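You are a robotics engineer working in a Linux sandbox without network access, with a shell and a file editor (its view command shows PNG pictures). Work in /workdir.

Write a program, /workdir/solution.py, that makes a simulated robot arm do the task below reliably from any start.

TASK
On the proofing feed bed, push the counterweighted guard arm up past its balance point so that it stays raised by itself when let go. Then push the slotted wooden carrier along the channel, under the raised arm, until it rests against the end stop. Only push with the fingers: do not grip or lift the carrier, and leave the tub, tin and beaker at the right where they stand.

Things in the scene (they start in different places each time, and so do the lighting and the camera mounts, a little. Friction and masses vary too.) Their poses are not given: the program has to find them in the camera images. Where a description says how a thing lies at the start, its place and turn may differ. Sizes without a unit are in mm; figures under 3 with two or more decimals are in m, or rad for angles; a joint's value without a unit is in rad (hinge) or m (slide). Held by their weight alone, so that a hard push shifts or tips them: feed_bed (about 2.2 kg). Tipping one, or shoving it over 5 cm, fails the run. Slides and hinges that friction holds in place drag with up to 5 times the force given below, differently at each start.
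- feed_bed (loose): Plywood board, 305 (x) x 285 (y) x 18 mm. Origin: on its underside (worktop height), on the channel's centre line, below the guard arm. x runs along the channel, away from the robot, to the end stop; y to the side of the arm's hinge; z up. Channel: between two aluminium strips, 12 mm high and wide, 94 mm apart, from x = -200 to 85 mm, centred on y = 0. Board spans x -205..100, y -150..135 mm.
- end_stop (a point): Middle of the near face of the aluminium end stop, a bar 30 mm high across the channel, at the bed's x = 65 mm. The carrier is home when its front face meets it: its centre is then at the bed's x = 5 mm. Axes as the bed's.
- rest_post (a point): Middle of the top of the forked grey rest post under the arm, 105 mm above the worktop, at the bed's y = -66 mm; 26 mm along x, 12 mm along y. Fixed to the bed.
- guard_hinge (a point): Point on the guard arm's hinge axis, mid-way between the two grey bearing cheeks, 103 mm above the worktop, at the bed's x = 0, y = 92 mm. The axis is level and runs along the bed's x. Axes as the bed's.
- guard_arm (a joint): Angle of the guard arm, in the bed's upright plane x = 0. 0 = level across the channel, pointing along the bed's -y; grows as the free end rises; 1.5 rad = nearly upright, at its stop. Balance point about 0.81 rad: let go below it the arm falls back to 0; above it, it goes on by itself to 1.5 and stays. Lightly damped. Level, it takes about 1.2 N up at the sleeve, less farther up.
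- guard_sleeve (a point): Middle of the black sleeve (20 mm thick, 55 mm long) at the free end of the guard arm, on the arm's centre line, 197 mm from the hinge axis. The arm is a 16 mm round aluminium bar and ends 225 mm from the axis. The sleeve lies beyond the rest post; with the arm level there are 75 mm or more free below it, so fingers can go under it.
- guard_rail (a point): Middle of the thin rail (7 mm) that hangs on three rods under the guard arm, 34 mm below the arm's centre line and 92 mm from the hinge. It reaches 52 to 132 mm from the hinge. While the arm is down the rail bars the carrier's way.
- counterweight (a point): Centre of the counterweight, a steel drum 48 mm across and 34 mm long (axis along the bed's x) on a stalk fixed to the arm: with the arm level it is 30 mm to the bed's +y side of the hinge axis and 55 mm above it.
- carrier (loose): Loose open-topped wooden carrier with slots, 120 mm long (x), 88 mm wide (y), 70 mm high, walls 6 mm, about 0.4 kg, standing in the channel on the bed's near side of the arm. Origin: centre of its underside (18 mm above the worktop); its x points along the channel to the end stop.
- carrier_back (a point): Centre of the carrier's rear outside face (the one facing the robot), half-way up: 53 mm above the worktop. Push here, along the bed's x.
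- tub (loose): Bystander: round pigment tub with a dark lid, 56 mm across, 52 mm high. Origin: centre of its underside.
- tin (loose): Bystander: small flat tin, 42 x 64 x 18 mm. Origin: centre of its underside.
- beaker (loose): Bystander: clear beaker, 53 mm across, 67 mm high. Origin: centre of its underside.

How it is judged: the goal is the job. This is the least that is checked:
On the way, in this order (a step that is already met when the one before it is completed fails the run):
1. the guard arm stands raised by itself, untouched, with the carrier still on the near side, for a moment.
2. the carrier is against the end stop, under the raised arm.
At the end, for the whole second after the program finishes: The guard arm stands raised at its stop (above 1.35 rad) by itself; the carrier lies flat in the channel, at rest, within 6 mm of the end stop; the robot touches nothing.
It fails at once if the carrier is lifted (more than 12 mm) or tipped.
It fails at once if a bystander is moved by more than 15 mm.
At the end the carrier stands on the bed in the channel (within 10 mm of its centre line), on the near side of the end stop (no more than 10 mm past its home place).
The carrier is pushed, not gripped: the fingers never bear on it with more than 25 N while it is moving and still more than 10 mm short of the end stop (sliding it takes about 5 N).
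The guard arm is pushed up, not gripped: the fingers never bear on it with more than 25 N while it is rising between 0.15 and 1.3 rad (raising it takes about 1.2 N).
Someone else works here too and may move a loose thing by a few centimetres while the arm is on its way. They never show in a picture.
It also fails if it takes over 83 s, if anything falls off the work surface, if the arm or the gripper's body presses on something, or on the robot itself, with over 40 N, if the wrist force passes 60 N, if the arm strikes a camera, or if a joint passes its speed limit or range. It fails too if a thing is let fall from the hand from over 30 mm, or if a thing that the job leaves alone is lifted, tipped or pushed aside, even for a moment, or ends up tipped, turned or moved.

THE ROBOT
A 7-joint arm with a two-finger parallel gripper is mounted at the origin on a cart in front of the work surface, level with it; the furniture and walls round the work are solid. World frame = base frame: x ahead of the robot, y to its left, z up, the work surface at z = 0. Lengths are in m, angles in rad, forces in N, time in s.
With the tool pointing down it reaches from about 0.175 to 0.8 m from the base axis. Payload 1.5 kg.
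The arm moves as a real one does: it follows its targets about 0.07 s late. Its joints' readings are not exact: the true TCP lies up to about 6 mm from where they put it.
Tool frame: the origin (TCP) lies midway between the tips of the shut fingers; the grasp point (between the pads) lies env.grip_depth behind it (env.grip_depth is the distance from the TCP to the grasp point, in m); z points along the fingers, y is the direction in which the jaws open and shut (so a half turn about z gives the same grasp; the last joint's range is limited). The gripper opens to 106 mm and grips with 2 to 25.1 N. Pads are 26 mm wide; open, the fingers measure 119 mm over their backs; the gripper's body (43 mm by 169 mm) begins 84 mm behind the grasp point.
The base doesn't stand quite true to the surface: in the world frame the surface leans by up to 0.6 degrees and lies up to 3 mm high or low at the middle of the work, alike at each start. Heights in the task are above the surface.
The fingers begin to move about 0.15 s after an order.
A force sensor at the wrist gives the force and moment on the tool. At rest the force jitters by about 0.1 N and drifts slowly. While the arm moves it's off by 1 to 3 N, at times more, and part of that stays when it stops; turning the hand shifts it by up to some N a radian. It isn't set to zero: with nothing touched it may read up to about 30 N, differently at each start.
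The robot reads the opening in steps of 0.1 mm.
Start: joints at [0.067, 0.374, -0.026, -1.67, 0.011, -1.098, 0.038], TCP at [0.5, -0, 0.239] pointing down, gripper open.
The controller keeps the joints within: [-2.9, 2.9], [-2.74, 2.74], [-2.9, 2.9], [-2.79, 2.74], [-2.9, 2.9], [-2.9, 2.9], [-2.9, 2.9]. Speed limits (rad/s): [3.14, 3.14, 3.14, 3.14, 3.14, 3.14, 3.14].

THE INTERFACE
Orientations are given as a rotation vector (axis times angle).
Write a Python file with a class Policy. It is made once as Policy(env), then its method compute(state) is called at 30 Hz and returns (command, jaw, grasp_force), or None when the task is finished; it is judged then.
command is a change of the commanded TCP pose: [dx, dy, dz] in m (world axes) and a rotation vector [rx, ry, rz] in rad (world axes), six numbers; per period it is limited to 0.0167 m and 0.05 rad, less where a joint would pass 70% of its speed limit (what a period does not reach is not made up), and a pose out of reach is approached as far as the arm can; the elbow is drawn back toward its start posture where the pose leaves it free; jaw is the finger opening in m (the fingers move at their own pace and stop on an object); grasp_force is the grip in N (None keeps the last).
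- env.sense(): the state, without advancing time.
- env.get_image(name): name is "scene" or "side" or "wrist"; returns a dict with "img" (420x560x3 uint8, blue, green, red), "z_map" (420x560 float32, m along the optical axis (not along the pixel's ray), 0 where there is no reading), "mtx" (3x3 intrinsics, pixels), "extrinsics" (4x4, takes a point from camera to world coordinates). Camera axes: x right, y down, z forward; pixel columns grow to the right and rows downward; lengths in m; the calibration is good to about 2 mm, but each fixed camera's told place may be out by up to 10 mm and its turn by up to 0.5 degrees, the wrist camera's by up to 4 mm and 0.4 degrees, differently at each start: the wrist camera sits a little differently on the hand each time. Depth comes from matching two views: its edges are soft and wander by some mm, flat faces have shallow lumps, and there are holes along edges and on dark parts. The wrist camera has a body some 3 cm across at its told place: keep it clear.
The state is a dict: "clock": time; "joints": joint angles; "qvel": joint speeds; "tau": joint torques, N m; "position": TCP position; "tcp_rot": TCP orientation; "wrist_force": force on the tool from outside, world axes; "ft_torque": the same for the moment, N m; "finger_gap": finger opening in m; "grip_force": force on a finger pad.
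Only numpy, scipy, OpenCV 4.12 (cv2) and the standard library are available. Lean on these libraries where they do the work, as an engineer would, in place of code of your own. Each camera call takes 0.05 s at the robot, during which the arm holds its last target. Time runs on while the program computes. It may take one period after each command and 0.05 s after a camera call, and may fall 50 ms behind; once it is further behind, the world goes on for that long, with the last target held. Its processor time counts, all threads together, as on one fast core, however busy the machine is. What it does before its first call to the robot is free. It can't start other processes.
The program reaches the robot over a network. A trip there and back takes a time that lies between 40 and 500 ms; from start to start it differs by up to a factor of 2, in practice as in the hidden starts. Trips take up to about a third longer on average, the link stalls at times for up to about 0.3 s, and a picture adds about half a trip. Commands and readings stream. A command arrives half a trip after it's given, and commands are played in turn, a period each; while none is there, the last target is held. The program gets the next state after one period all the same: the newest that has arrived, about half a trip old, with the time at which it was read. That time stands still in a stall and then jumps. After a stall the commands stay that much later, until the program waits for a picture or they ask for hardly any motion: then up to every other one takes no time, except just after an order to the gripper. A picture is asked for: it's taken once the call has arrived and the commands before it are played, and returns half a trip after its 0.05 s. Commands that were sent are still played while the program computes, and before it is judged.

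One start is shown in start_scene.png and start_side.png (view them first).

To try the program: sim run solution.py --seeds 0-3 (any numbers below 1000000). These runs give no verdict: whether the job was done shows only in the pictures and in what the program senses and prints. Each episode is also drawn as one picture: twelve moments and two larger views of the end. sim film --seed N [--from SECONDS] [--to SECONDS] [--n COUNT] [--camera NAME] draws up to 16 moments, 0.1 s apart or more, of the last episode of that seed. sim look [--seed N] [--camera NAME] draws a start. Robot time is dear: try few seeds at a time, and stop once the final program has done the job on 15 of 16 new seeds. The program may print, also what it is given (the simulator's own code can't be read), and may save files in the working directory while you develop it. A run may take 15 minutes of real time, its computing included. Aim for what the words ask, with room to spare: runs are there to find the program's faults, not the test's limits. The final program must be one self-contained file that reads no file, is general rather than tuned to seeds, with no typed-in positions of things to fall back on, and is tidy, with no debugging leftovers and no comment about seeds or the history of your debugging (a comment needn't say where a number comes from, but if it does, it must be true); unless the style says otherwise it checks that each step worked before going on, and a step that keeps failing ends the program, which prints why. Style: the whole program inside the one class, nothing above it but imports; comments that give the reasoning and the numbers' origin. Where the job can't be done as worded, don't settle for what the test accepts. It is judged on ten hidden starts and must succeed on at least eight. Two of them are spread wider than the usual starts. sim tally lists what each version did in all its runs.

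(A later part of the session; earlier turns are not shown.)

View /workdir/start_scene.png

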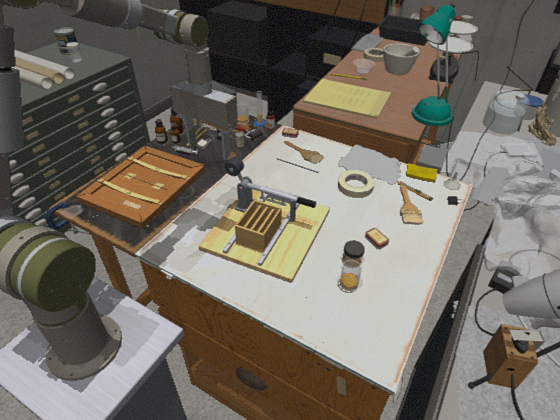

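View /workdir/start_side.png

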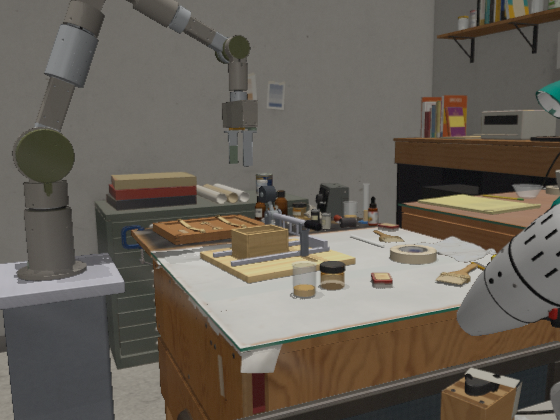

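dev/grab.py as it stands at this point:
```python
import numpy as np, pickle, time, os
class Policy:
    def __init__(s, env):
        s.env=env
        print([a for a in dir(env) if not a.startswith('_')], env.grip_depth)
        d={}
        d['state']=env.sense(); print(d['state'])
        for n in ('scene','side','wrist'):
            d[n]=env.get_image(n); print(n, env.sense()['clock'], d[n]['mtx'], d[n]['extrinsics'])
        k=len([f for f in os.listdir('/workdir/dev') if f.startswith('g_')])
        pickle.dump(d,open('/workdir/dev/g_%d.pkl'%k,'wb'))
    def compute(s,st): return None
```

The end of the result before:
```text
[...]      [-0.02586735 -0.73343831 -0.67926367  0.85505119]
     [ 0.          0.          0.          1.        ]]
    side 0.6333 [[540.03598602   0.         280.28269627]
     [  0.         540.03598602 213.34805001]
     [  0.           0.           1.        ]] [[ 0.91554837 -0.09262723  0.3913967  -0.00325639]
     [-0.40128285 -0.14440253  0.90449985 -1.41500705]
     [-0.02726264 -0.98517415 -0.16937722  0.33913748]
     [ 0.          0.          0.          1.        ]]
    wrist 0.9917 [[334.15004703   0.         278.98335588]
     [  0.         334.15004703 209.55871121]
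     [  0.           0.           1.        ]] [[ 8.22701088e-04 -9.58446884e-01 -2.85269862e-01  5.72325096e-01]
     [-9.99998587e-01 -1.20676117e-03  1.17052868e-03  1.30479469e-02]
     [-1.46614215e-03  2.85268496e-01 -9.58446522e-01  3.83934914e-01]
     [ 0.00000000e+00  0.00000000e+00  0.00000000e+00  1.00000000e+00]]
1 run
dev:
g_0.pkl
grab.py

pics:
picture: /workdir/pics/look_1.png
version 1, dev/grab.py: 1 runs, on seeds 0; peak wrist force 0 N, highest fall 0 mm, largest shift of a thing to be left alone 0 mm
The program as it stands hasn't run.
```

```bash
cd /workdir; sim run dev/grab.py --seeds 1-4 | grep -E "seed|scene|side|wrist "; cat > dev/v.py <<'E'
import pickle,numpy as np,cv2,sys
rows=[]
for k in range(5):
    d=pickle.load(open(f'dev/g_{k}.pkl','rb'))
    w=d['wrist']; z=w['z_map']
    zz=cv2.applyColorMap(np.clip((z-0.2)/0.3*255,0,255).astype('u1'),cv2.COLORMAP_TURBO); zz[z==0]=0
    rows.append(np.hstack([d['scene']['img'],w['img'],zz]))
cv2.imwrite('dev/a.png',np.vstack(rows[:3]));cv2.imwrite('dev/b.png',np.vstack(rows[3:]))
E
python3 dev/v.py; python3 -c "import matplotlib"
```

View /workdir/dev/a.png

View /workdir/dev/b.png

```text
seed 1: ran (1.95 s)
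    scene 0.15 [[408.60950275   0.         283.24553403]
    side 0.375 [[540.03598602   0.         280.28269627]
    wrist 0.5917 [[334.15004703   0.         278.98335588]
seed 2: ran (1.98 s)
    scene 0.1667 [[408.60950275   0.         283.24553403]
    side 0.4083 [[540.03598602   0.         280.28269627]
    wrist 0.625 [[334.15004703   0.         278.98335588]
seed 3: ran (2.12 s)
    scene 0.2 [[408.60950275   0.         283.24553403]
    side 0.475 [[540.03598602   0.         280.28269627]
    wrist 0.7417 [[334.15004703   0.         278.98335588]
seed 4: ran (2.12 s)
    scene 0.1833 [[408.60950275   0.         283.24553403]
    side 0.4667 [[540.03598602   0.         280.28269627]
    wrist 0.7333 [[334.15004703   0.         278.98335588]
Traceback (most recent call last):
  File "<string>", line 1, in <module>
    import matplotlib
ModuleNotFoundError: No module named 'matplotlib'
```

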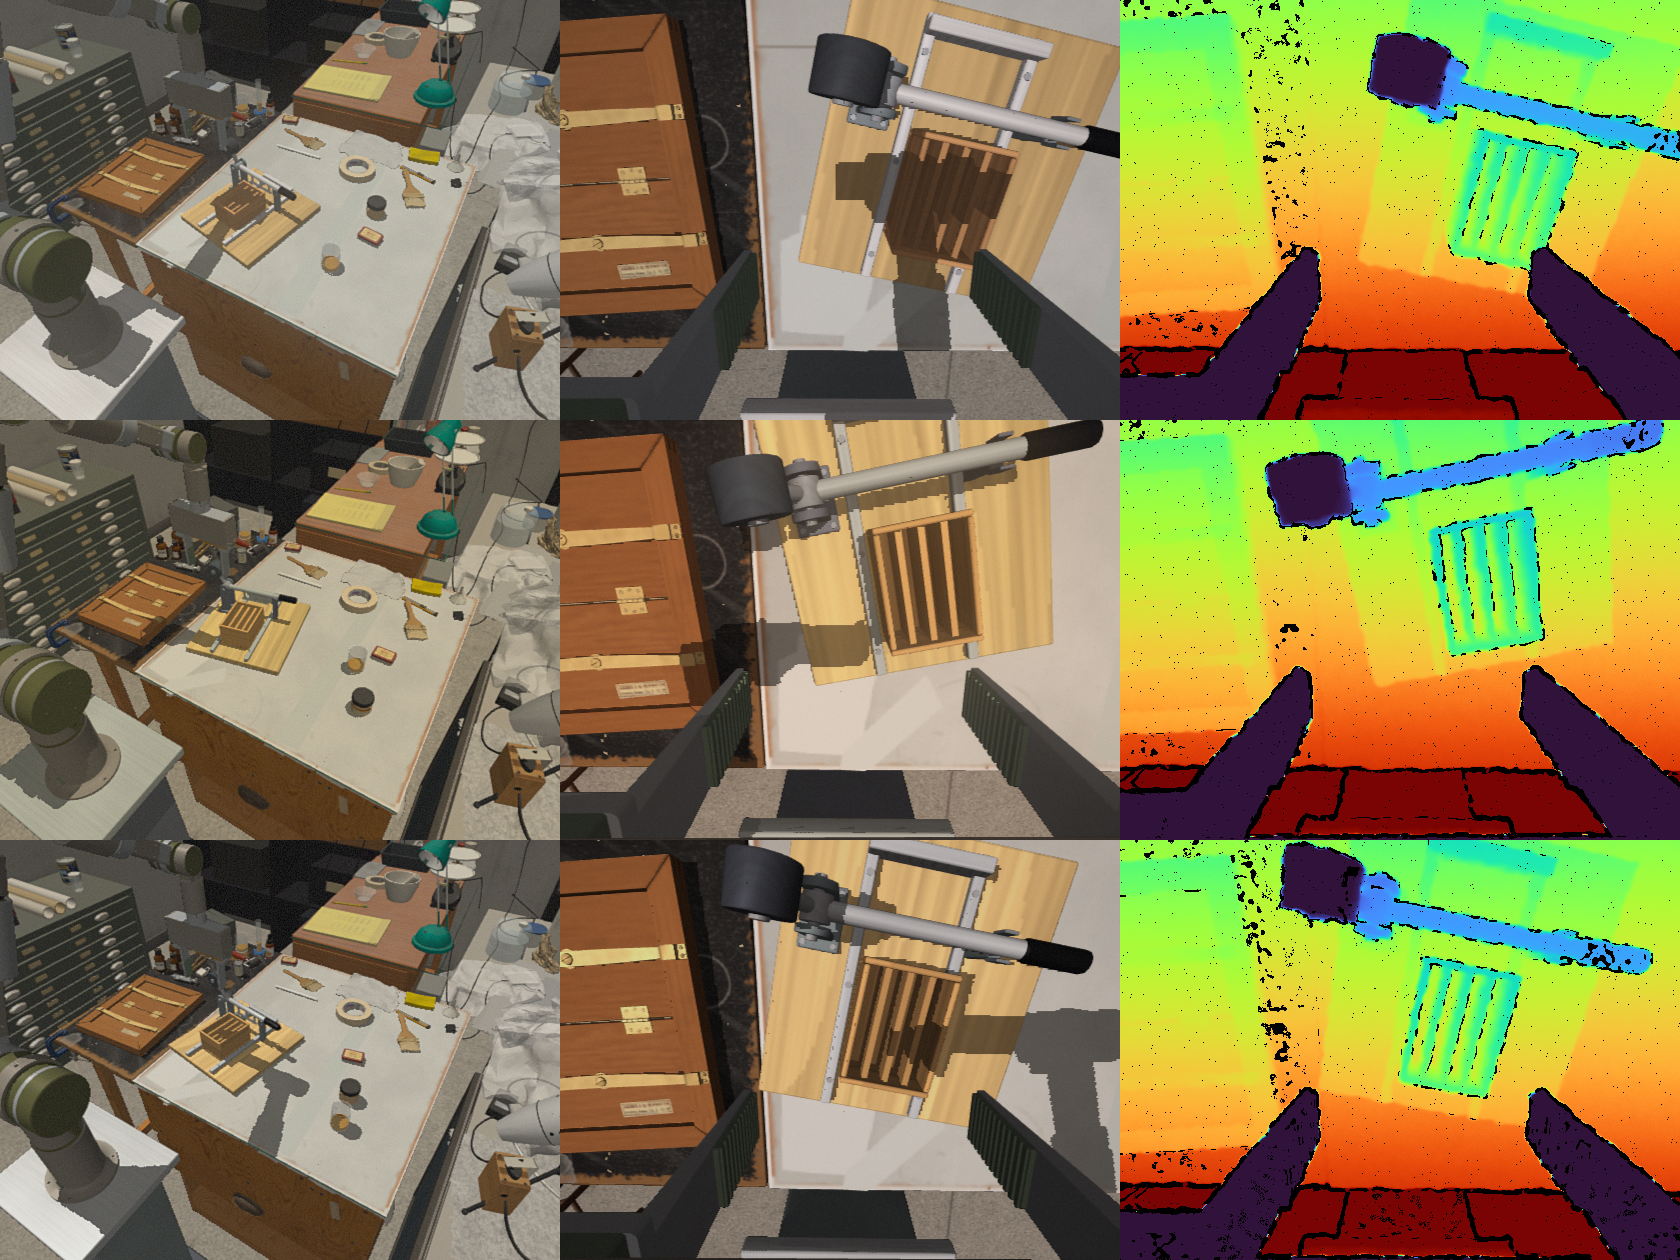

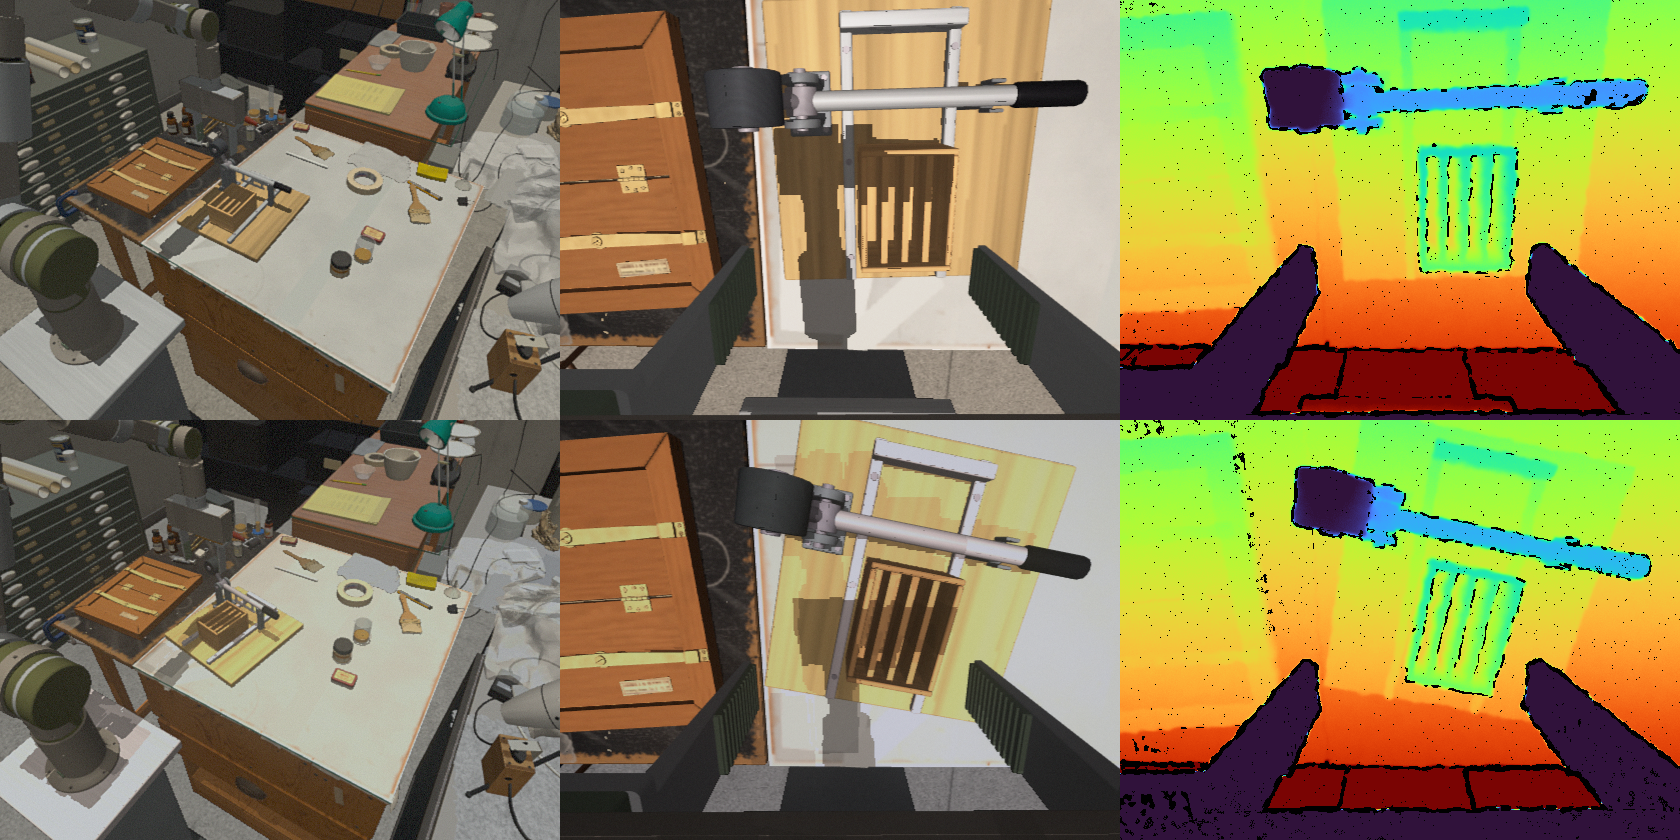

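```bash
cd /workdir; cat > dev/u.py <<'E'
import pickle,numpy as np,cv2
from scipy.spatial.transform import Rotation as R
def cloud(v):
    z=v['z_map'];K=v['mtx'];T=v['extrinsics']
    r,c=np.nonzero(z>0);d=z[r,c]
    P=np.c_[(c-K[0,2])/K[0,0]*d,(r-K[1,2])/K[1,1]*d,d]
    return P@T[:3,:3].T+T[:3,3],v['img'][r,c]
def plot(P,C,a,b,ra,rb,s=1500,order=None):
    W=int((ra[1]-ra[0])*s);H=int((rb[1]-rb[0])*s)
    im=np.zeros((H,W,3),'u1')
    if order is not None: i=np.argsort(order);P=P[i];C=C[i]
    u=((P[:,a]-ra[0])*s).astype(int);v=((rb[1]-P[:,b])*s).astype(int)
    m=(u>=0)&(u<W-1)&(v>=0)&(v<H-1)
    for du in (0,1):
      for dv in (0,1): im[v[m]+dv,u[m]+du]=C[m]
    for x in np.arange(np.ceil(ra[0]/.05)*.05,ra[1],.05):
        X=int((x-ra[0])*s);im[::4,min(X,W-1)]=160;cv2.putText(im,'%.2f'%x,(X,12),0,.35,(255,255,255))
    for y in np.arange(np.ceil(rb[0]/.05)*.05,rb[1],.05):
        Y=int((rb[1]-y)*s);im[min(Y,H-1),::4]=160;cv2.putText(im,'%.2f'%y,(0,Y),0,.35,(255,255,255))
    return im
def col(z,lo,hi): return cv2.applyColorMap(np.clip((z-lo)/(hi-lo)*255,0,255).astype('u1')[:,None],cv2.COLORMAP_TURBO)[:,0]
E
cat > dev/v2.py <<'E'
from u import *
rows=[]
for k in (0,1):
    d=pickle.load(open(f'dev/g_{k}.pkl','rb'))
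    r=[]
    for n in('scene','wrist'):
        P,C=cloud(d[n]);m=(P[:,2]<0.2)&(P[:,2]>-0.03);P=P[m]
        r.append(plot(P,col(P[:,2],-.01,.19),0,1,(.15,.95),(-.5,.3),1000,P[:,2]))
    rows.append(np.hstack(r))
cv2.imwrite('dev/a.png',np.vstack(rows))
d=pickle.load(open(f'dev/g_1.pkl','rb'))
Ps=[];Cs=[]
for n,c in (('scene',(0,255,0)),('side',(0,128,255)),('wrist',(255,255,0))):
    P,C=cloud(d[n]);P=P-d['state']['position'];m=(abs(P[:,0])<.3)&(abs(P[:,1])<.12)&(P[:,2]>-.02)
    Ps.append(P[m]);Cs.append(np.tile(c,(m.sum(),1)))
P=np.vstack(Ps);C=np.vstack(Cs)
cv2.imwrite('dev/b.png',np.hstack([plot(P,C,0,2,(-.25,.15),(-.02,.45),2000),plot(P,C,1,2,(-.15,.15),(-.02,.45),2000)]))
for k in range(5):
    d=pickle.load(open(f'dev/g_{k}.pkl','rb'));s=d['state'];Rt=R.from_rotvec(s['tcp_rot']).as_matrix()
    print(Rt.T@(d['wrist']['extrinsics'][:3,3]-s['position']),s['position'])
E
python3 dev/v2.py
```

View /workdir/dev/a.png

View /workdir/dev/b.png

```text
[ 0.07399777 -0.01241162 -0.15230241] [0.49616797 0.00082114 0.23268565]
[ 0.07400322 -0.01240707 -0.15236717] [0.4961723  0.00081845 0.23266601]
[ 0.07396724 -0.01238233 -0.1522709 ] [0.4961932  0.00083747 0.23267366]
[ 0.07400446 -0.01240654 -0.15238341] [0.49617638 0.00082922 0.23267386]
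[ 0.07400045 -0.01239529 -0.15238633] [0.49618869 0.0008287  0.23267867]
```

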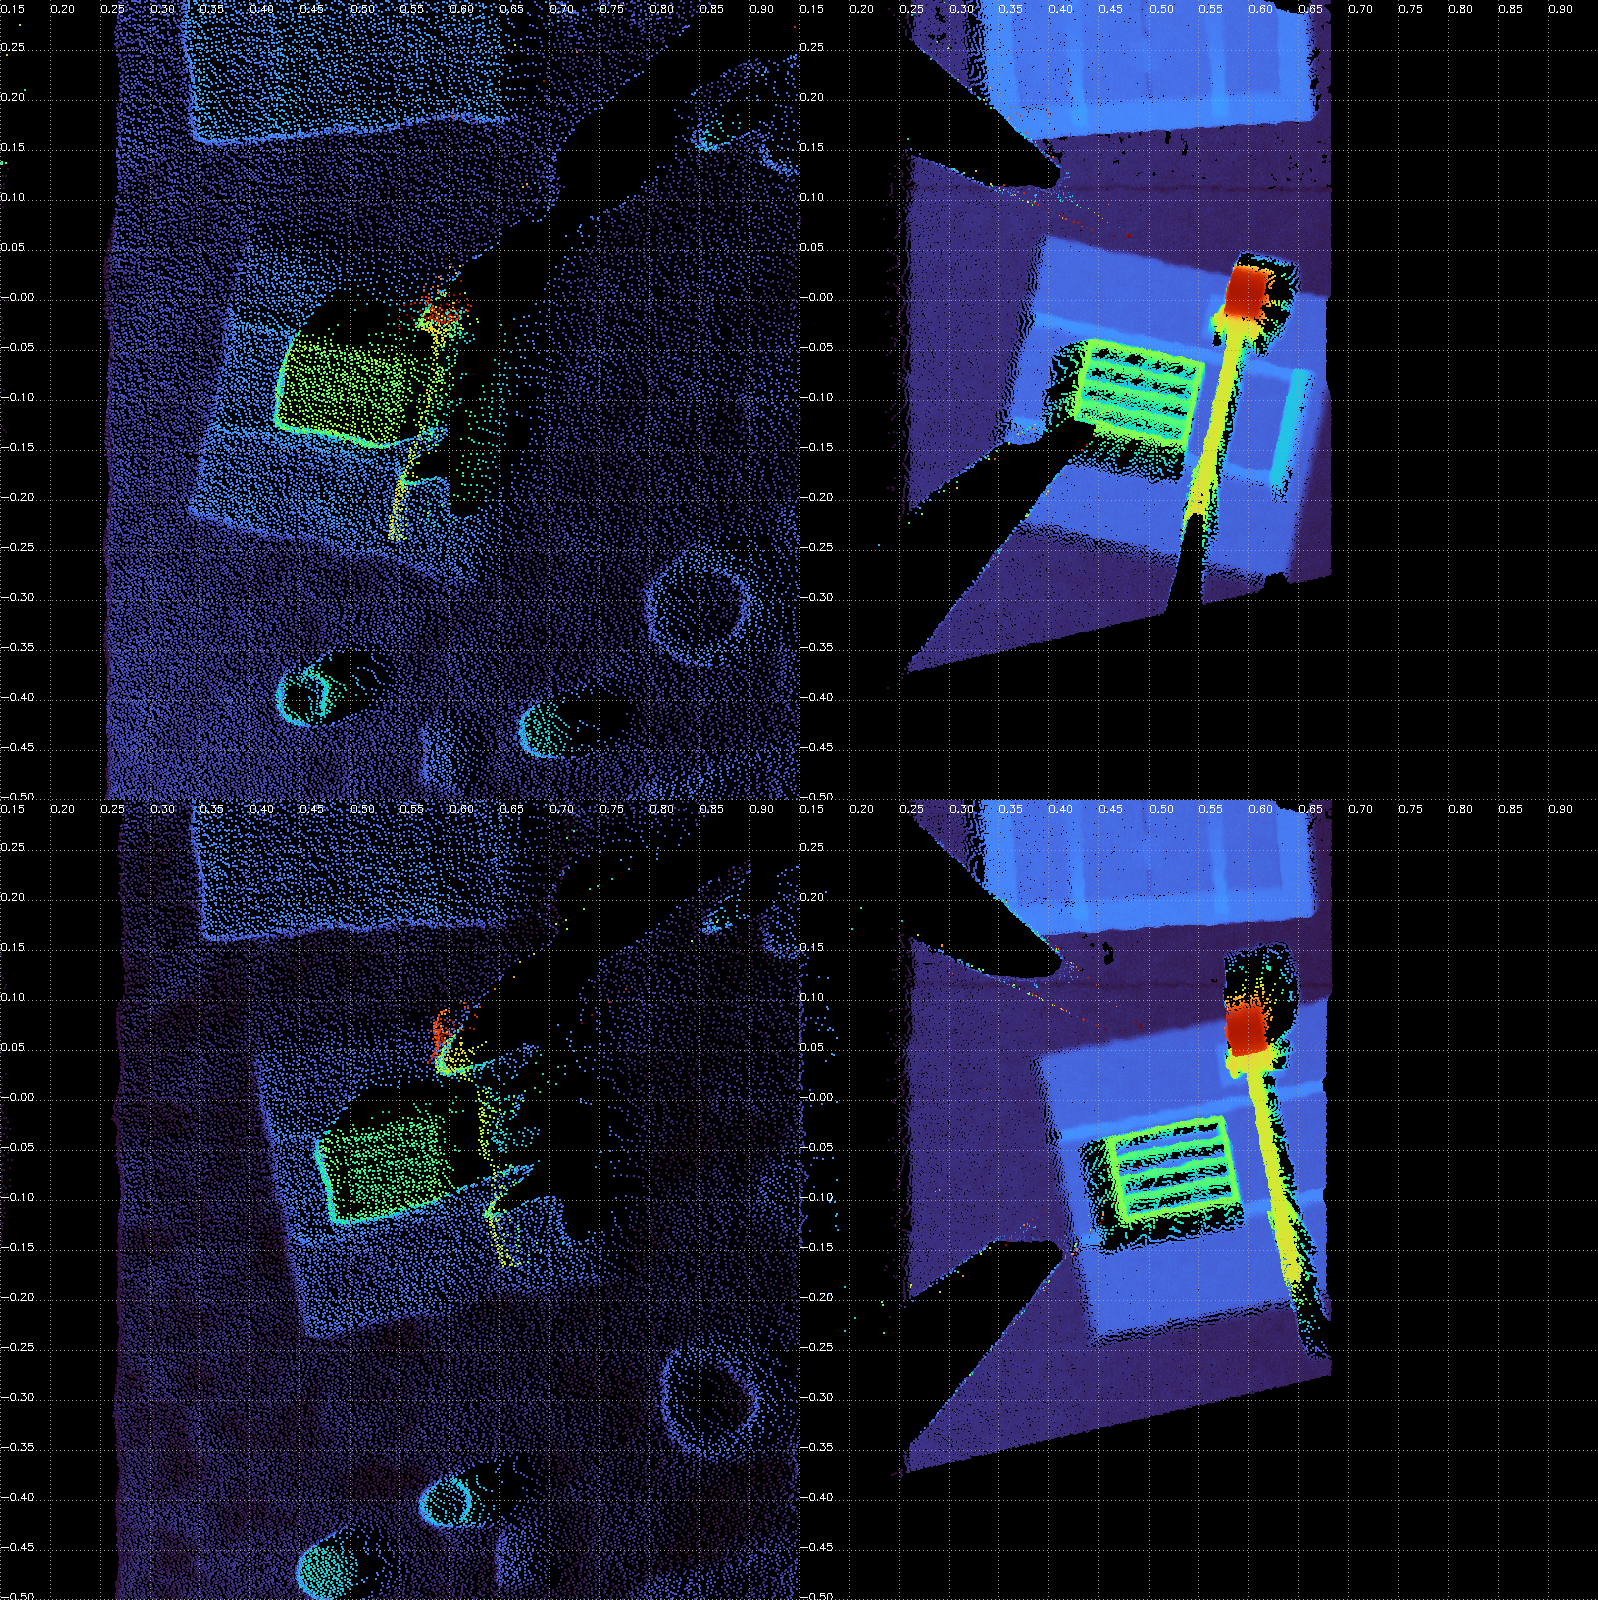

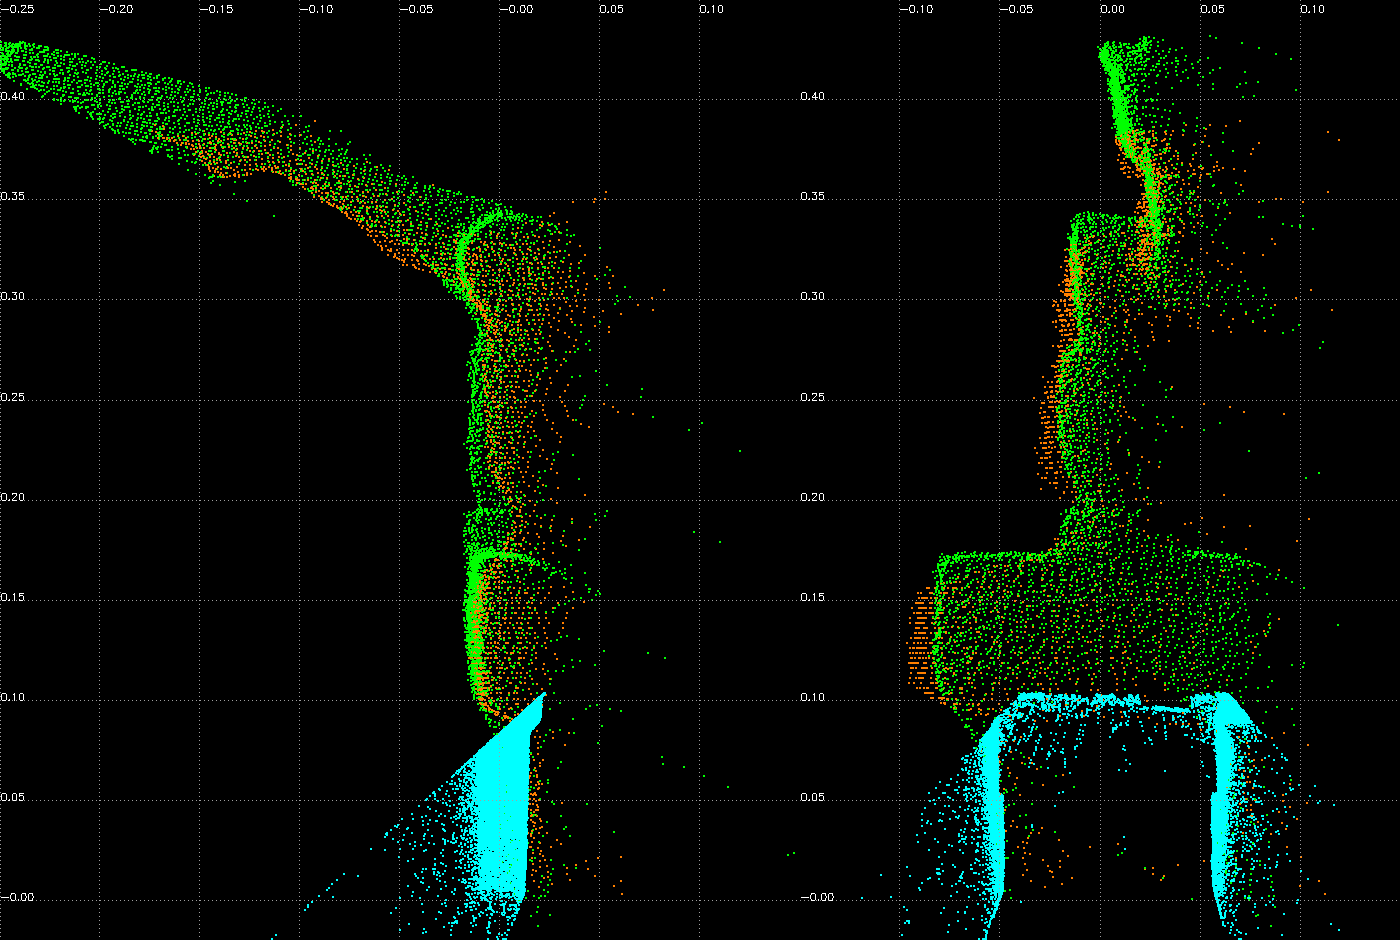

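```bash
cd /workdir; cat > solution.py <<'E'
import cv2
import numpy as np
from scipy import ndimage, optimize
from scipy.spatial.transform import Rotation


class Policy:
    """Raise the guard arm with the shut fingers, then push the carrier home.

    A model of the bed, guard arm and carrier is fitted to the wrist camera's
    depth before and after every contact, so all motions are planned in the
    bed's frame and follow it if someone moves it. The job is one generator
    that yields a pose increment per control period. Units: m, rad, N, s.
    """

    class Failure(Exception):
        """A step cannot be completed; the text says why."""

    PERIOD = 1 / 30

    # Geometry in the bed's frame, from the task description. Boxes are given
    # as (lowest corner, highest corner). The board is continued downwards so
    # that worktop points inside its outline count as misfits. The end stop's
    # thickness and length were read from depth images.
    FIXED_BOXES = np.array([
        [[-0.205, -0.150, -0.100], [0.100, 0.135, 0.018]],   # board
        [[-0.200, 0.047, 0.0], [0.085, 0.059, 0.030]],       # left strip
        [[-0.200, -0.059, 0.0], [0.085, -0.047, 0.030]],     # right strip
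        [[0.065, -0.059, 0.0], [0.080, 0.059, 0.048]],       # end stop
        [[-0.013, -0.072, 0.0], [0.013, -0.060, 0.105]],     # rest post
    ])
    # The carrier's four walls, about its centre.
    CARRIER_BOXES = np.array([
        [[-0.060, -0.044, 0.018], [-0.054, 0.044, 0.088]],
        [[0.054, -0.044, 0.018], [0.060, 0.044, 0.088]],
        [[-0.060, -0.044, 0.018], [0.060, -0.038, 0.088]],
        [[-0.060, 0.038, 0.018], [0.060, 0.044, 0.088]],
    ])
    CARRIER_HALF_LENGTH = 0.060
    CARRIER_HOME = 0.005
    HINGE = np.array([0.0, 0.092, 0.103])
    GUARD_STOP = 1.5
    GUARD_RAISED = 1.35

    # Lookup table for the coarse search: 4 mm cells, wide enough for all
    # points within SEARCH_RADIUS of the guess plus the largest trial shift.
    CELL = 0.004
    GRID_LOW = np.array([-0.42, -0.42, -0.04])
    GRID_SHAPE = (211, 211, 101)
    SEARCH_RADIUS = 0.30

    # Lifting posture. The fingers slope 45 degrees so that their upper side is
    # a ramp under the sleeve, and come in 20 degrees from the right so that the
    # 169 mm wide gripper body stays beside the carrier, not over it.
    LIFT_TILT = np.radians(45)
    LIFT_TURN = np.radians(20)
    # Pushing posture. Leaning back puts only the fingertips on the carrier and
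    # keeps the wrist camera behind the raised arm.
    PUSH_TILT = np.radians(18)
    # 27 mm above the board: below the carrier's middle and the stop's top, so
    # the push tips the carrier neither while it slides nor at the stop.
    PUSH_HEIGHT = 0.043
    # The fingertips' leading edge is half a pad's width ahead of the TCP.
    TIP_LEAD = 0.012

    ATTEMPTS = 3

    def __init__(self, env):
        self.env = env
        cv2.setNumThreads(1)
        self.rng = np.random.default_rng(0)
        self.misfit_table = self.build_misfit_table()
        self.bed_position = None
        self.bed_rotation = None
        self.guard_angle = None
        self.carrier = None
        self.state = None
        self.jaw = 0.106
        self.job = self.run()

    def compute(self, state):
        self.state = state
        try:
            return next(self.job), self.jaw, 10.0
        except StopIteration:
            return None
        except self.Failure as failure:
            print(f"Stopped: {failure}")
            return None

    # ------------------------------------------------------------------ job

    def run(self):
        yield from self.survey()
        self.jaw = 0.0
        for _ in range(self.ATTEMPTS):
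            yield from self.raise_guard()
            yield from self.inspect()
            if self.guard_is_raised():
                break
        else:
            raise self.Failure("the guard arm does not stay raised")
        for _ in range(self.ATTEMPTS):
            yield from self.push_carrier()
            yield from self.inspect()
            if not self.guard_is_raised():
                raise self.Failure("the guard arm is no longer seen raised")
            # Half of the 6 mm allowed; the rest covers the measurement.
            if abs(self.carrier_gap()) < 0.003:
                print(f"Done: guard at {self.guard_angle:.2f} rad, carrier "
                      f"{1000 * self.carrier_gap():.1f} mm from the stop.")
                return
        raise self.Failure("the carrier does not reach the end stop")

    def survey(self):
        """Find the bed from above the start pose, with the camera looking down."""
        position = self.state["position"] + [0.03, 0.0, 0.12]
        yield from self.move(position, self.tool_rotation(0.0, 0.29), tolerance=0.02)
        self.look()

    def raise_guard(self):
        """Slide the fingers under the sleeve and carry it past the balance point."""
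        for back in (0.14, 0.07):
            yield from self.approach(lambda: self.lift_pose(-0.15, back))
        if (yield from self.move(*self.lift_pose(-0.15), speed=0.06, limit=8.0)):
            # The balance point is 0.81 rad; 1.15 is well past it, yet short of the stop.
            angles = np.interp(self.ramp(5.0), (0, 1), (-0.15, 1.15))
            path = [self.lift_pose(angle)[0] for angle in angles]
            yield from self.follow(np.diff(path, axis=0), limit=12.0)
            yield from self.settle(path[-1], 0.01)
        yield from self.move(self.state["position"] - 0.11 * self.tcp_rotation().apply([0, 0, 1]),
                             self.tcp_rotation(), tolerance=0.01)

    def lift_pose(self, angle, back=0.0):
        """Tool pose for the guard at `angle`, drawn `back` along the fingers.

        The point of the fingers' axis 35 mm from their tips circles the hinge
        at the sleeve's radius. It is 15 mm to the near side of the arm: the
        sleeve's radius plus half a pad's width, on the 45 degree slope.
        """
        rotation = self.tool_rotation(self.bed_yaw() + self.LIFT_TURN, self.LIFT_TILT)
        point = self.HINGE + [-0.015, -0.205 * np.cos(angle), 0.205 * np.sin(angle)]
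        return self.to_world(point) + rotation.apply([0, 0, 0.035 - back]), rotation

    def inspect(self):
        """Look at guard and carrier from behind and above, clear of both."""
        rotation = self.tool_rotation(self.bed_yaw(), np.radians(25))
        x = min(self.carrier[0] - 0.10, -0.12) if self.carrier is not None else -0.15
        yield from self.move(self.to_world([x, 0.0, 0.20]), rotation, tolerance=0.015)
        self.look()

    def push_carrier(self):
        """Push the carrier to just short of the stop, then creep until it is felt."""
        yield from self.approach(lambda: self.push_pose(-0.025, 0.125))
        if (yield from self.move(*self.push_pose(-0.025), speed=0.07, limit=8.0)):
            self.look()
            travel = self.carrier_gap() - 0.010
            free_force = self.state["wrist_force"]
            if travel <= 0 or (yield from self.move(*self.push_pose(travel), speed=0.04,
                                                    limit=15.0, tolerance=0.012)):
                self.look()
                yield from self.creep_home(free_force)
        # Leave backwards first, so that the fingers cannot drag the carrier up.
        for step in ([-0.025, 0, 0], [0, 0, 0.08]):
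            yield from self.move(self.state["position"] + self.bed_rotation.apply(step),
                                 self.tcp_rotation(), tolerance=0.01)

    def push_pose(self, advance, height=PUSH_HEIGHT):
        """Tool pose with the fingertips `advance` beyond the carrier's rear face."""
        x = self.carrier_x() - self.CARRIER_HALF_LENGTH - self.TIP_LEAD + advance
        return (self.to_world([x, 0.0, height]),
                self.tool_rotation(self.bed_yaw(), self.PUSH_TILT))

    def creep_home(self, free_force):
        forward = self.bed_rotation.apply([1.0, 0.0, 0.0])
        reach = self.push_pose(self.carrier_gap() + 0.008)[0]
        step = 0.004 * self.PERIOD
        for _ in range(int((reach - self.state["position"]) @ forward / step)):
            if (free_force - self.state["wrist_force"]) @ forward > 10.0:
                break
            yield np.r_[step * forward, 0, 0, 0]
        yield from self.settle(self.state["position"], 0.01)

    def approach(self, pose):
        """Go to pose() and look; go again while the look shifts that pose."""
        for _ in range(self.ATTEMPTS + 1):
            position, rotation = pose()
            arrived = yield from self.move(position, rotation, tolerance=0.006)
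            self.look()
            if arrived and np.linalg.norm(pose()[0] - position) < 0.010:
                return
        raise self.Failure("cannot line the fingers up with the work")

    def guard_is_raised(self):
        return self.guard_angle is not None and self.guard_angle > self.GUARD_RAISED

    def carrier_x(self):
        if self.carrier is None:
            raise self.Failure("the carrier is not seen in the channel")
        return self.carrier[0]

    def carrier_gap(self):
        return self.CARRIER_HOME - self.carrier_x()

    # --------------------------------------------------------------- motion

    @staticmethod
    def tool_rotation(yaw, tilt):
        """Fingers down, then swung forward by `tilt` along the heading `yaw`."""
        return Rotation.from_euler("xyz", [np.pi, -tilt, yaw])

    def tcp_rotation(self):
        return Rotation.from_rotvec(self.state["tcp_rot"])

    def to_world(self, point):
        return self.bed_position + self.bed_rotation.apply(point)

    def bed_yaw(self):
        return self.bed_rotation.as_euler("xyz")[2]

    def ramp(self, duration):
        """Progress from 0 to 1, one value a period, with a soft start and end."""
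        count = max(int(duration / self.PERIOD), 1)
        speed = np.minimum(np.minimum(np.arange(count) + 1, count - np.arange(count)), 10)
        return np.r_[0, np.cumsum(speed)] / speed.sum()

    def move(self, position, rotation, speed=0.15, limit=None, tolerance=0.003):
        """Go straight to a pose. False if a force over `limit` ended it or it is not reached.

        Commands are increments and the controller drops what it cannot do in a
        period, so the error that is left is measured at rest and sent again.
        """
        for _ in range(self.ATTEMPTS):
            shift = position - self.state["position"]
            turn = (rotation * self.tcp_rotation().inv()).as_rotvec()
            duration = 0.3 + max(np.linalg.norm(shift) / speed, np.linalg.norm(turn) / 0.5)
            steps = np.outer(np.diff(self.ramp(duration)), np.r_[shift, turn])
            free = yield from self.follow(steps, limit)
            reached = yield from self.settle(position, tolerance)
            if not free:
                return False
            if reached and (rotation * self.tcp_rotation().inv()).magnitude() < 0.04:
                return True
        return False

    def follow(self, steps, limit):
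        """Send increments; False as soon as the force has changed by over `limit`."""
        start_force = self.state["wrist_force"]
        for step in steps:
            if limit and np.linalg.norm(self.state["wrist_force"] - start_force) > limit:
                return False
            yield np.pad(step, (0, 6 - len(step)))
        return True

    def settle(self, position, tolerance):
        """Wait for rest at `position`; False if not there once every command is played.

        1.4 s covers the slowest round trip, a stall and the arm's own lag.
        """
        for _ in range(int(1.4 / self.PERIOD)):
            yield np.zeros(6)
            near = np.linalg.norm(self.state["position"] - position) < tolerance
            if near and np.abs(self.state["qvel"]).max() < 0.02:
                return True
        return near

    # ----------------------------------------------------------- perception

    def look(self):
        """Update the bed's pose, the guard's angle and the carrier's place."""
        for _ in range(self.ATTEMPTS):
            if self.fit(self.point_cloud(self.env.get_image("wrist"))):
                return
        raise self.Failure("the feed bed is not recognised in the wrist camera")

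    def point_cloud(self, view):
        """World points of a depth image, without the fingers, one per 4 mm cube."""
        depth = view["z_map"]
        # Soft depth edges hang between surfaces: drop steep steps and hole rims.
        step = cv2.morphologyEx(depth, cv2.MORPH_GRADIENT, np.ones((3, 3), np.uint8))
        rows, cols = np.nonzero((depth > 0) & (step < 0.035 * depth))
        rays = np.c_[cols, rows, np.ones(len(rows))] @ np.linalg.inv(view["mtx"]).T
        camera = view["extrinsics"]
        points = (rays * depth[rows, cols, None]) @ camera[:3, :3].T + camera[:3, 3]
        tool = (points - self.state["position"]) @ self.tcp_rotation().as_matrix()
        fingers = ((np.abs(tool[:, 0]) < 0.025) & (tool[:, 2] < 0.008)
                   & (np.abs(tool[:, 1]) < self.state["finger_gap"] / 2 + 0.025))
        points = points[~fingers & (points[:, 2] > -0.02) & (points[:, 2] < 0.34)]
        points = points[self.rng.permutation(len(points))]
        cubes = np.floor(points / self.CELL).astype(np.int64) @ [1 << 32, 1 << 16, 1]
        return points[np.unique(cubes, return_index=True)[1]]

    def sample(self, points, count):
        """Up to `count` points from each height band, so that small parts have a say."""
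        band = np.digitize(points[:, 2], [0.009, 0.024, 0.060, 0.096])
        return np.vstack([self.rng.permutation(points[band == b])[:count] for b in range(5)])

    def fit(self, points):
        """Fit the model to world points; False, and no update, if it does not match."""
        if self.bed_position is None:
            position, yaws = self.first_guess(points), np.arange(-0.8, 0.81, 0.05)
        else:
            position, yaws = self.bed_position, self.bed_yaw() + np.arange(-0.3, 0.31, 0.05)
        points = points[np.linalg.norm(points[:, :2] - position[:2], axis=1) < self.SEARCH_RADIUS]
        if len(points) < 1000:
            return False
        position, yaw = self.coarse_search(self.sample(points, 150), position, yaws)

        # Keep the bed and a rim of worktop; scan for the two parts that move.
        local = (points - position) @ Rotation.from_euler("z", yaw).as_matrix()
        low, high = self.FIXED_BOXES[0, :, :2] + [[-0.04], [0.04]]
        points = self.sample(points[np.all((local[:, :2] > low) & (local[:, :2] < high), axis=1)], 700)
        local = (points - position) @ Rotation.from_euler("z", yaw).as_matrix()
        tall = local[local[:, 2] > 0.055]
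        angle = max(np.arange(0, 1.51, 0.05),
                    key=lambda a: np.sum(np.abs(self.guard_distance(tall, a)) < 0.008))
        slide = min(np.arange(-0.20, 0.02, 0.004),
                    key=lambda x: np.minimum(np.abs(self.carrier_distance(tall, (x, 0, 0))), 0.008).sum())

        def distances(p):
            local = (points - p[:3]) @ Rotation.from_euler("xyz", p[3:6]).as_matrix()
            return local, np.array([self.fixed_distance(local), self.guard_distance(local, p[6]),
                                    self.carrier_distance(local, p[7:])])

        start = np.r_[position, 0, 0, yaw, angle, slide, 0, 0]
        scale = np.array([1, 1, 1, 5, 5, 5, 5, 1, 1, 10]) * 0.001
        # The weak pull to the start only holds parts that are out of view.
        fitted = start
        for noise in (0.004, 0.0015):
            fitted = optimize.least_squares(
                lambda p: np.r_[distances(p)[1].min(axis=0), 1e-4 * (p - start) / scale],
                fitted, x_scale=scale, loss="cauchy", f_scale=noise, max_nfev=10, ftol=1e-4).x

        local, distance = distances(fitted)
        on_model = np.abs(distance.min(axis=0)) < 0.004
        self.quality = on_model.mean(), on_model[local[:, 2] > 0.024].mean()
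        if on_model.mean() < 0.6:
            return False
        support = np.bincount(distance.argmin(axis=0)[on_model], minlength=3)
        self.support = support
        self.bed_position = fitted[:3]
        self.bed_rotation = Rotation.from_euler("xyz", fitted[3:6])
        self.guard_angle = fitted[6] if support[1] > 40 else None
        self.carrier = fitted[7:] if support[2] > 80 else None
        return True

    def first_guess(self, points):
        """The carrier and the guard are the largest patch between 75 and 190 mm high."""
        tall = points[(points[:, 2] > 0.075) & (points[:, 2] < 0.19)]
        if len(tall) < 100:
            raise self.Failure("nothing like the feed bed is in view")
        counts, xs, ys = np.histogram2d(tall[:, 0], tall[:, 1], bins=100, range=[[0, 1], [-0.5, 0.5]])
        i, j = np.unravel_index(ndimage.gaussian_filter(counts, 6).argmax(), counts.shape)
        # That patch centres some 6 cm short of the bed's origin.
        return np.array([xs[i] + 0.06, ys[j], 0.0])

    def build_misfit_table(self):
        """Distance to the model, capped at 12 mm, with the moving parts anywhere they may be."""
        cells = np.indices(self.GRID_SHAPE, dtype=np.float32).reshape(3, -1).T
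        cells = self.GRID_LOW + self.CELL * cells
        carrier_tops = np.array([[[-0.19, -0.044, 0.075], [0.065, 0.044, 0.088]]])
        distance = np.minimum.reduce([
            np.abs(self.fixed_distance(cells)),
            np.abs(self.guard_distance(cells, 0.0)),
            np.abs(self.guard_distance(cells, self.GUARD_STOP)),
            np.maximum(self.box_distance(cells, carrier_tops), 0)])
        return np.rint(1000 * np.minimum(distance, 0.012)).astype(np.uint8)

    def coarse_search(self, points, position, yaws):
        """Best bed pose within 96 mm sideways and 8 mm in height of `position`."""
        shifts = np.mgrid[-24:25:2, -24:25:2, -2:3].reshape(3, -1).T
        strides = np.array([self.GRID_SHAPE[1] * self.GRID_SHAPE[2], self.GRID_SHAPE[2], 1])
        trials = []
        for yaw in yaws:
            turn = Rotation.from_euler("z", yaw).as_matrix()
            cells = np.rint(((points - position) @ turn - self.GRID_LOW) / self.CELL).astype(int)
            index = (cells @ strides)[None] - (shifts @ strides)[:, None]
            misfit = self.misfit_table.take(index, mode="clip").sum(axis=1, dtype=np.int32)
            best = misfit.argmin()
            trials.append((misfit[best], position + turn @ shifts[best] * self.CELL, yaw))
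        return min(trials, key=lambda trial: trial[0])[1:]

    @staticmethod
    def box_distance(points, boxes):
        """Signed distance to the nearest of some axis-aligned boxes."""
        nearest = np.inf
        for low, high in boxes:
            x, y, z = (np.abs(points - (low + high) / 2) - (high - low) / 2).T
            outside = np.sqrt(np.maximum(x, 0) ** 2 + np.maximum(y, 0) ** 2 + np.maximum(z, 0) ** 2)
            nearest = np.minimum(nearest, outside + np.minimum(np.maximum(np.maximum(x, y), z), 0))
        return nearest

    def fixed_distance(self, points):
        return np.minimum(points[:, 2], self.box_distance(points, self.FIXED_BOXES))

    def carrier_distance(self, points, pose):
        """Signed distance to the carrier's walls at `pose`: x, y and turn on the bed."""
        local = (points - [pose[0], pose[1], 0]) @ Rotation.from_euler("z", pose[2]).as_matrix()
        return self.box_distance(local, self.CARRIER_BOXES)

    def guard_distance(self, points, angle):
        """Signed distance to the guard's bar, sleeve, rail and counterweight."""
        def cylinder(axial, half_length, u, v, radius):
            return np.maximum(np.abs(axial) - half_length, np.sqrt(u * u + v * v) - radius)

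        x, y, z = (points - self.HINGE).T
        along = -y * np.cos(angle) + z * np.sin(angle)
        up = y * np.sin(angle) + z * np.cos(angle)
        return np.minimum.reduce([
            cylinder(along - 0.1125, 0.1125, x, up, 0.008),
            cylinder(along - 0.197, 0.0275, x, up, 0.010),
            cylinder(along - 0.092, 0.040, x, up + 0.034, 0.0035),
            cylinder(x, 0.017, along + 0.030, up - 0.055, 0.024)])
E
cat > dev/t.py <<'E'
import sys,time;sys.path.insert(0,'/workdir')
from u import *
from solution import Policy
p=Policy(None);rows=[]
for k in range(5):
    d=pickle.load(open(f'dev/g_{k}.pkl','rb'));p.state=d['state'];p.bed_position=None
    t=time.process_time();P=p.point_cloud(d['wrist']);t1=time.process_time();ok=p.fit(P)
    print(ok,t1-t,time.process_time()-t1,p.bed_position.round(4),p.bed_rotation.as_euler('xyz').round(3),p.guard_angle,p.carrier,p.quality,p.support)
    P,C=cloud(d['wrist']);L=p.bed_rotation.inv().apply(P-p.bed_position);m=(L[:,2]<.2)&(L[:,2]>-.02);L=L[m];C=C[m]
    if k in(2,3):
      m=(abs(L[:,1])<.03);m2=abs(L[:,0]-p.carrier[0])<.04
      rows.append(np.hstack([plot(L,C,0,1,(-.25,.15),(-.2,.2),1800,L[:,2]),np.vstack([plot(L[m],col(L[m,1],-.04,.04),0,2,(-.2,.12),(-.01,.11),3000),plot(L[m2],col(L[m2,0],-.2,0),1,2,(-.16,.16),(-.01,.11),3000)])[:720]]))
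cv2.imwrite('dev/a.png',np.vstack(rows))
E
OPENBLAS_NUM_THREADS=1 python3 dev/t.py
```

View /workdir/dev/a.png

```text
True 0.04003011099999987 0.2601348990000001 [ 0.5676 -0.1115 -0.0046] [-0.002  0.01  -0.217] -0.0017706995096833775 [-0.08331637  0.00132061 -0.00367977] (np.float64(0.8235121665200821), np.float64(0.7293889427740058)) [1669  536  604]
True 0.034194426 0.27269843000000016 [ 0.6172 -0.0501 -0.0057] [-0.001  0.01   0.192] -0.0009735123881790145 [-0.09732808  0.00346467 -0.07871797] (np.float64(0.7825714285714286), np.float64(0.6694176983035305)) [1539  579  621]
True 0.027766640999999925 0.23123776799999973 [ 0.5864 -0.059  -0.0041] [-0.01   0.008 -0.188] -0.0037382330395595974 [-0.08835231  0.00704289 -0.00978906] (np.float64(0.806), np.float64(0.7050925925925926)) [1677  562  582]
True 0.030693102999999944 0.24614889000000018 [ 0.5806 -0.047  -0.0018] [-0.002  0.01   0.028] -0.003976736366719107 [-0.10134491  0.00544553 -0.00977908] (np.float64(0.8082857142857143), np.float64(0.6986301369863014)) [1710  567  552]
True 0.02792149200000038 0.24005546399999966 [ 0.5654 -0.0636 -0.0088] [-0.006  0.009 -0.191] -0.0024656322917457007 [-0.08895897  0.0044798  -0.00031924] (np.float64(0.7862880091795754), np.float64(0.6792873051224945)) [1520  575  646]
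```

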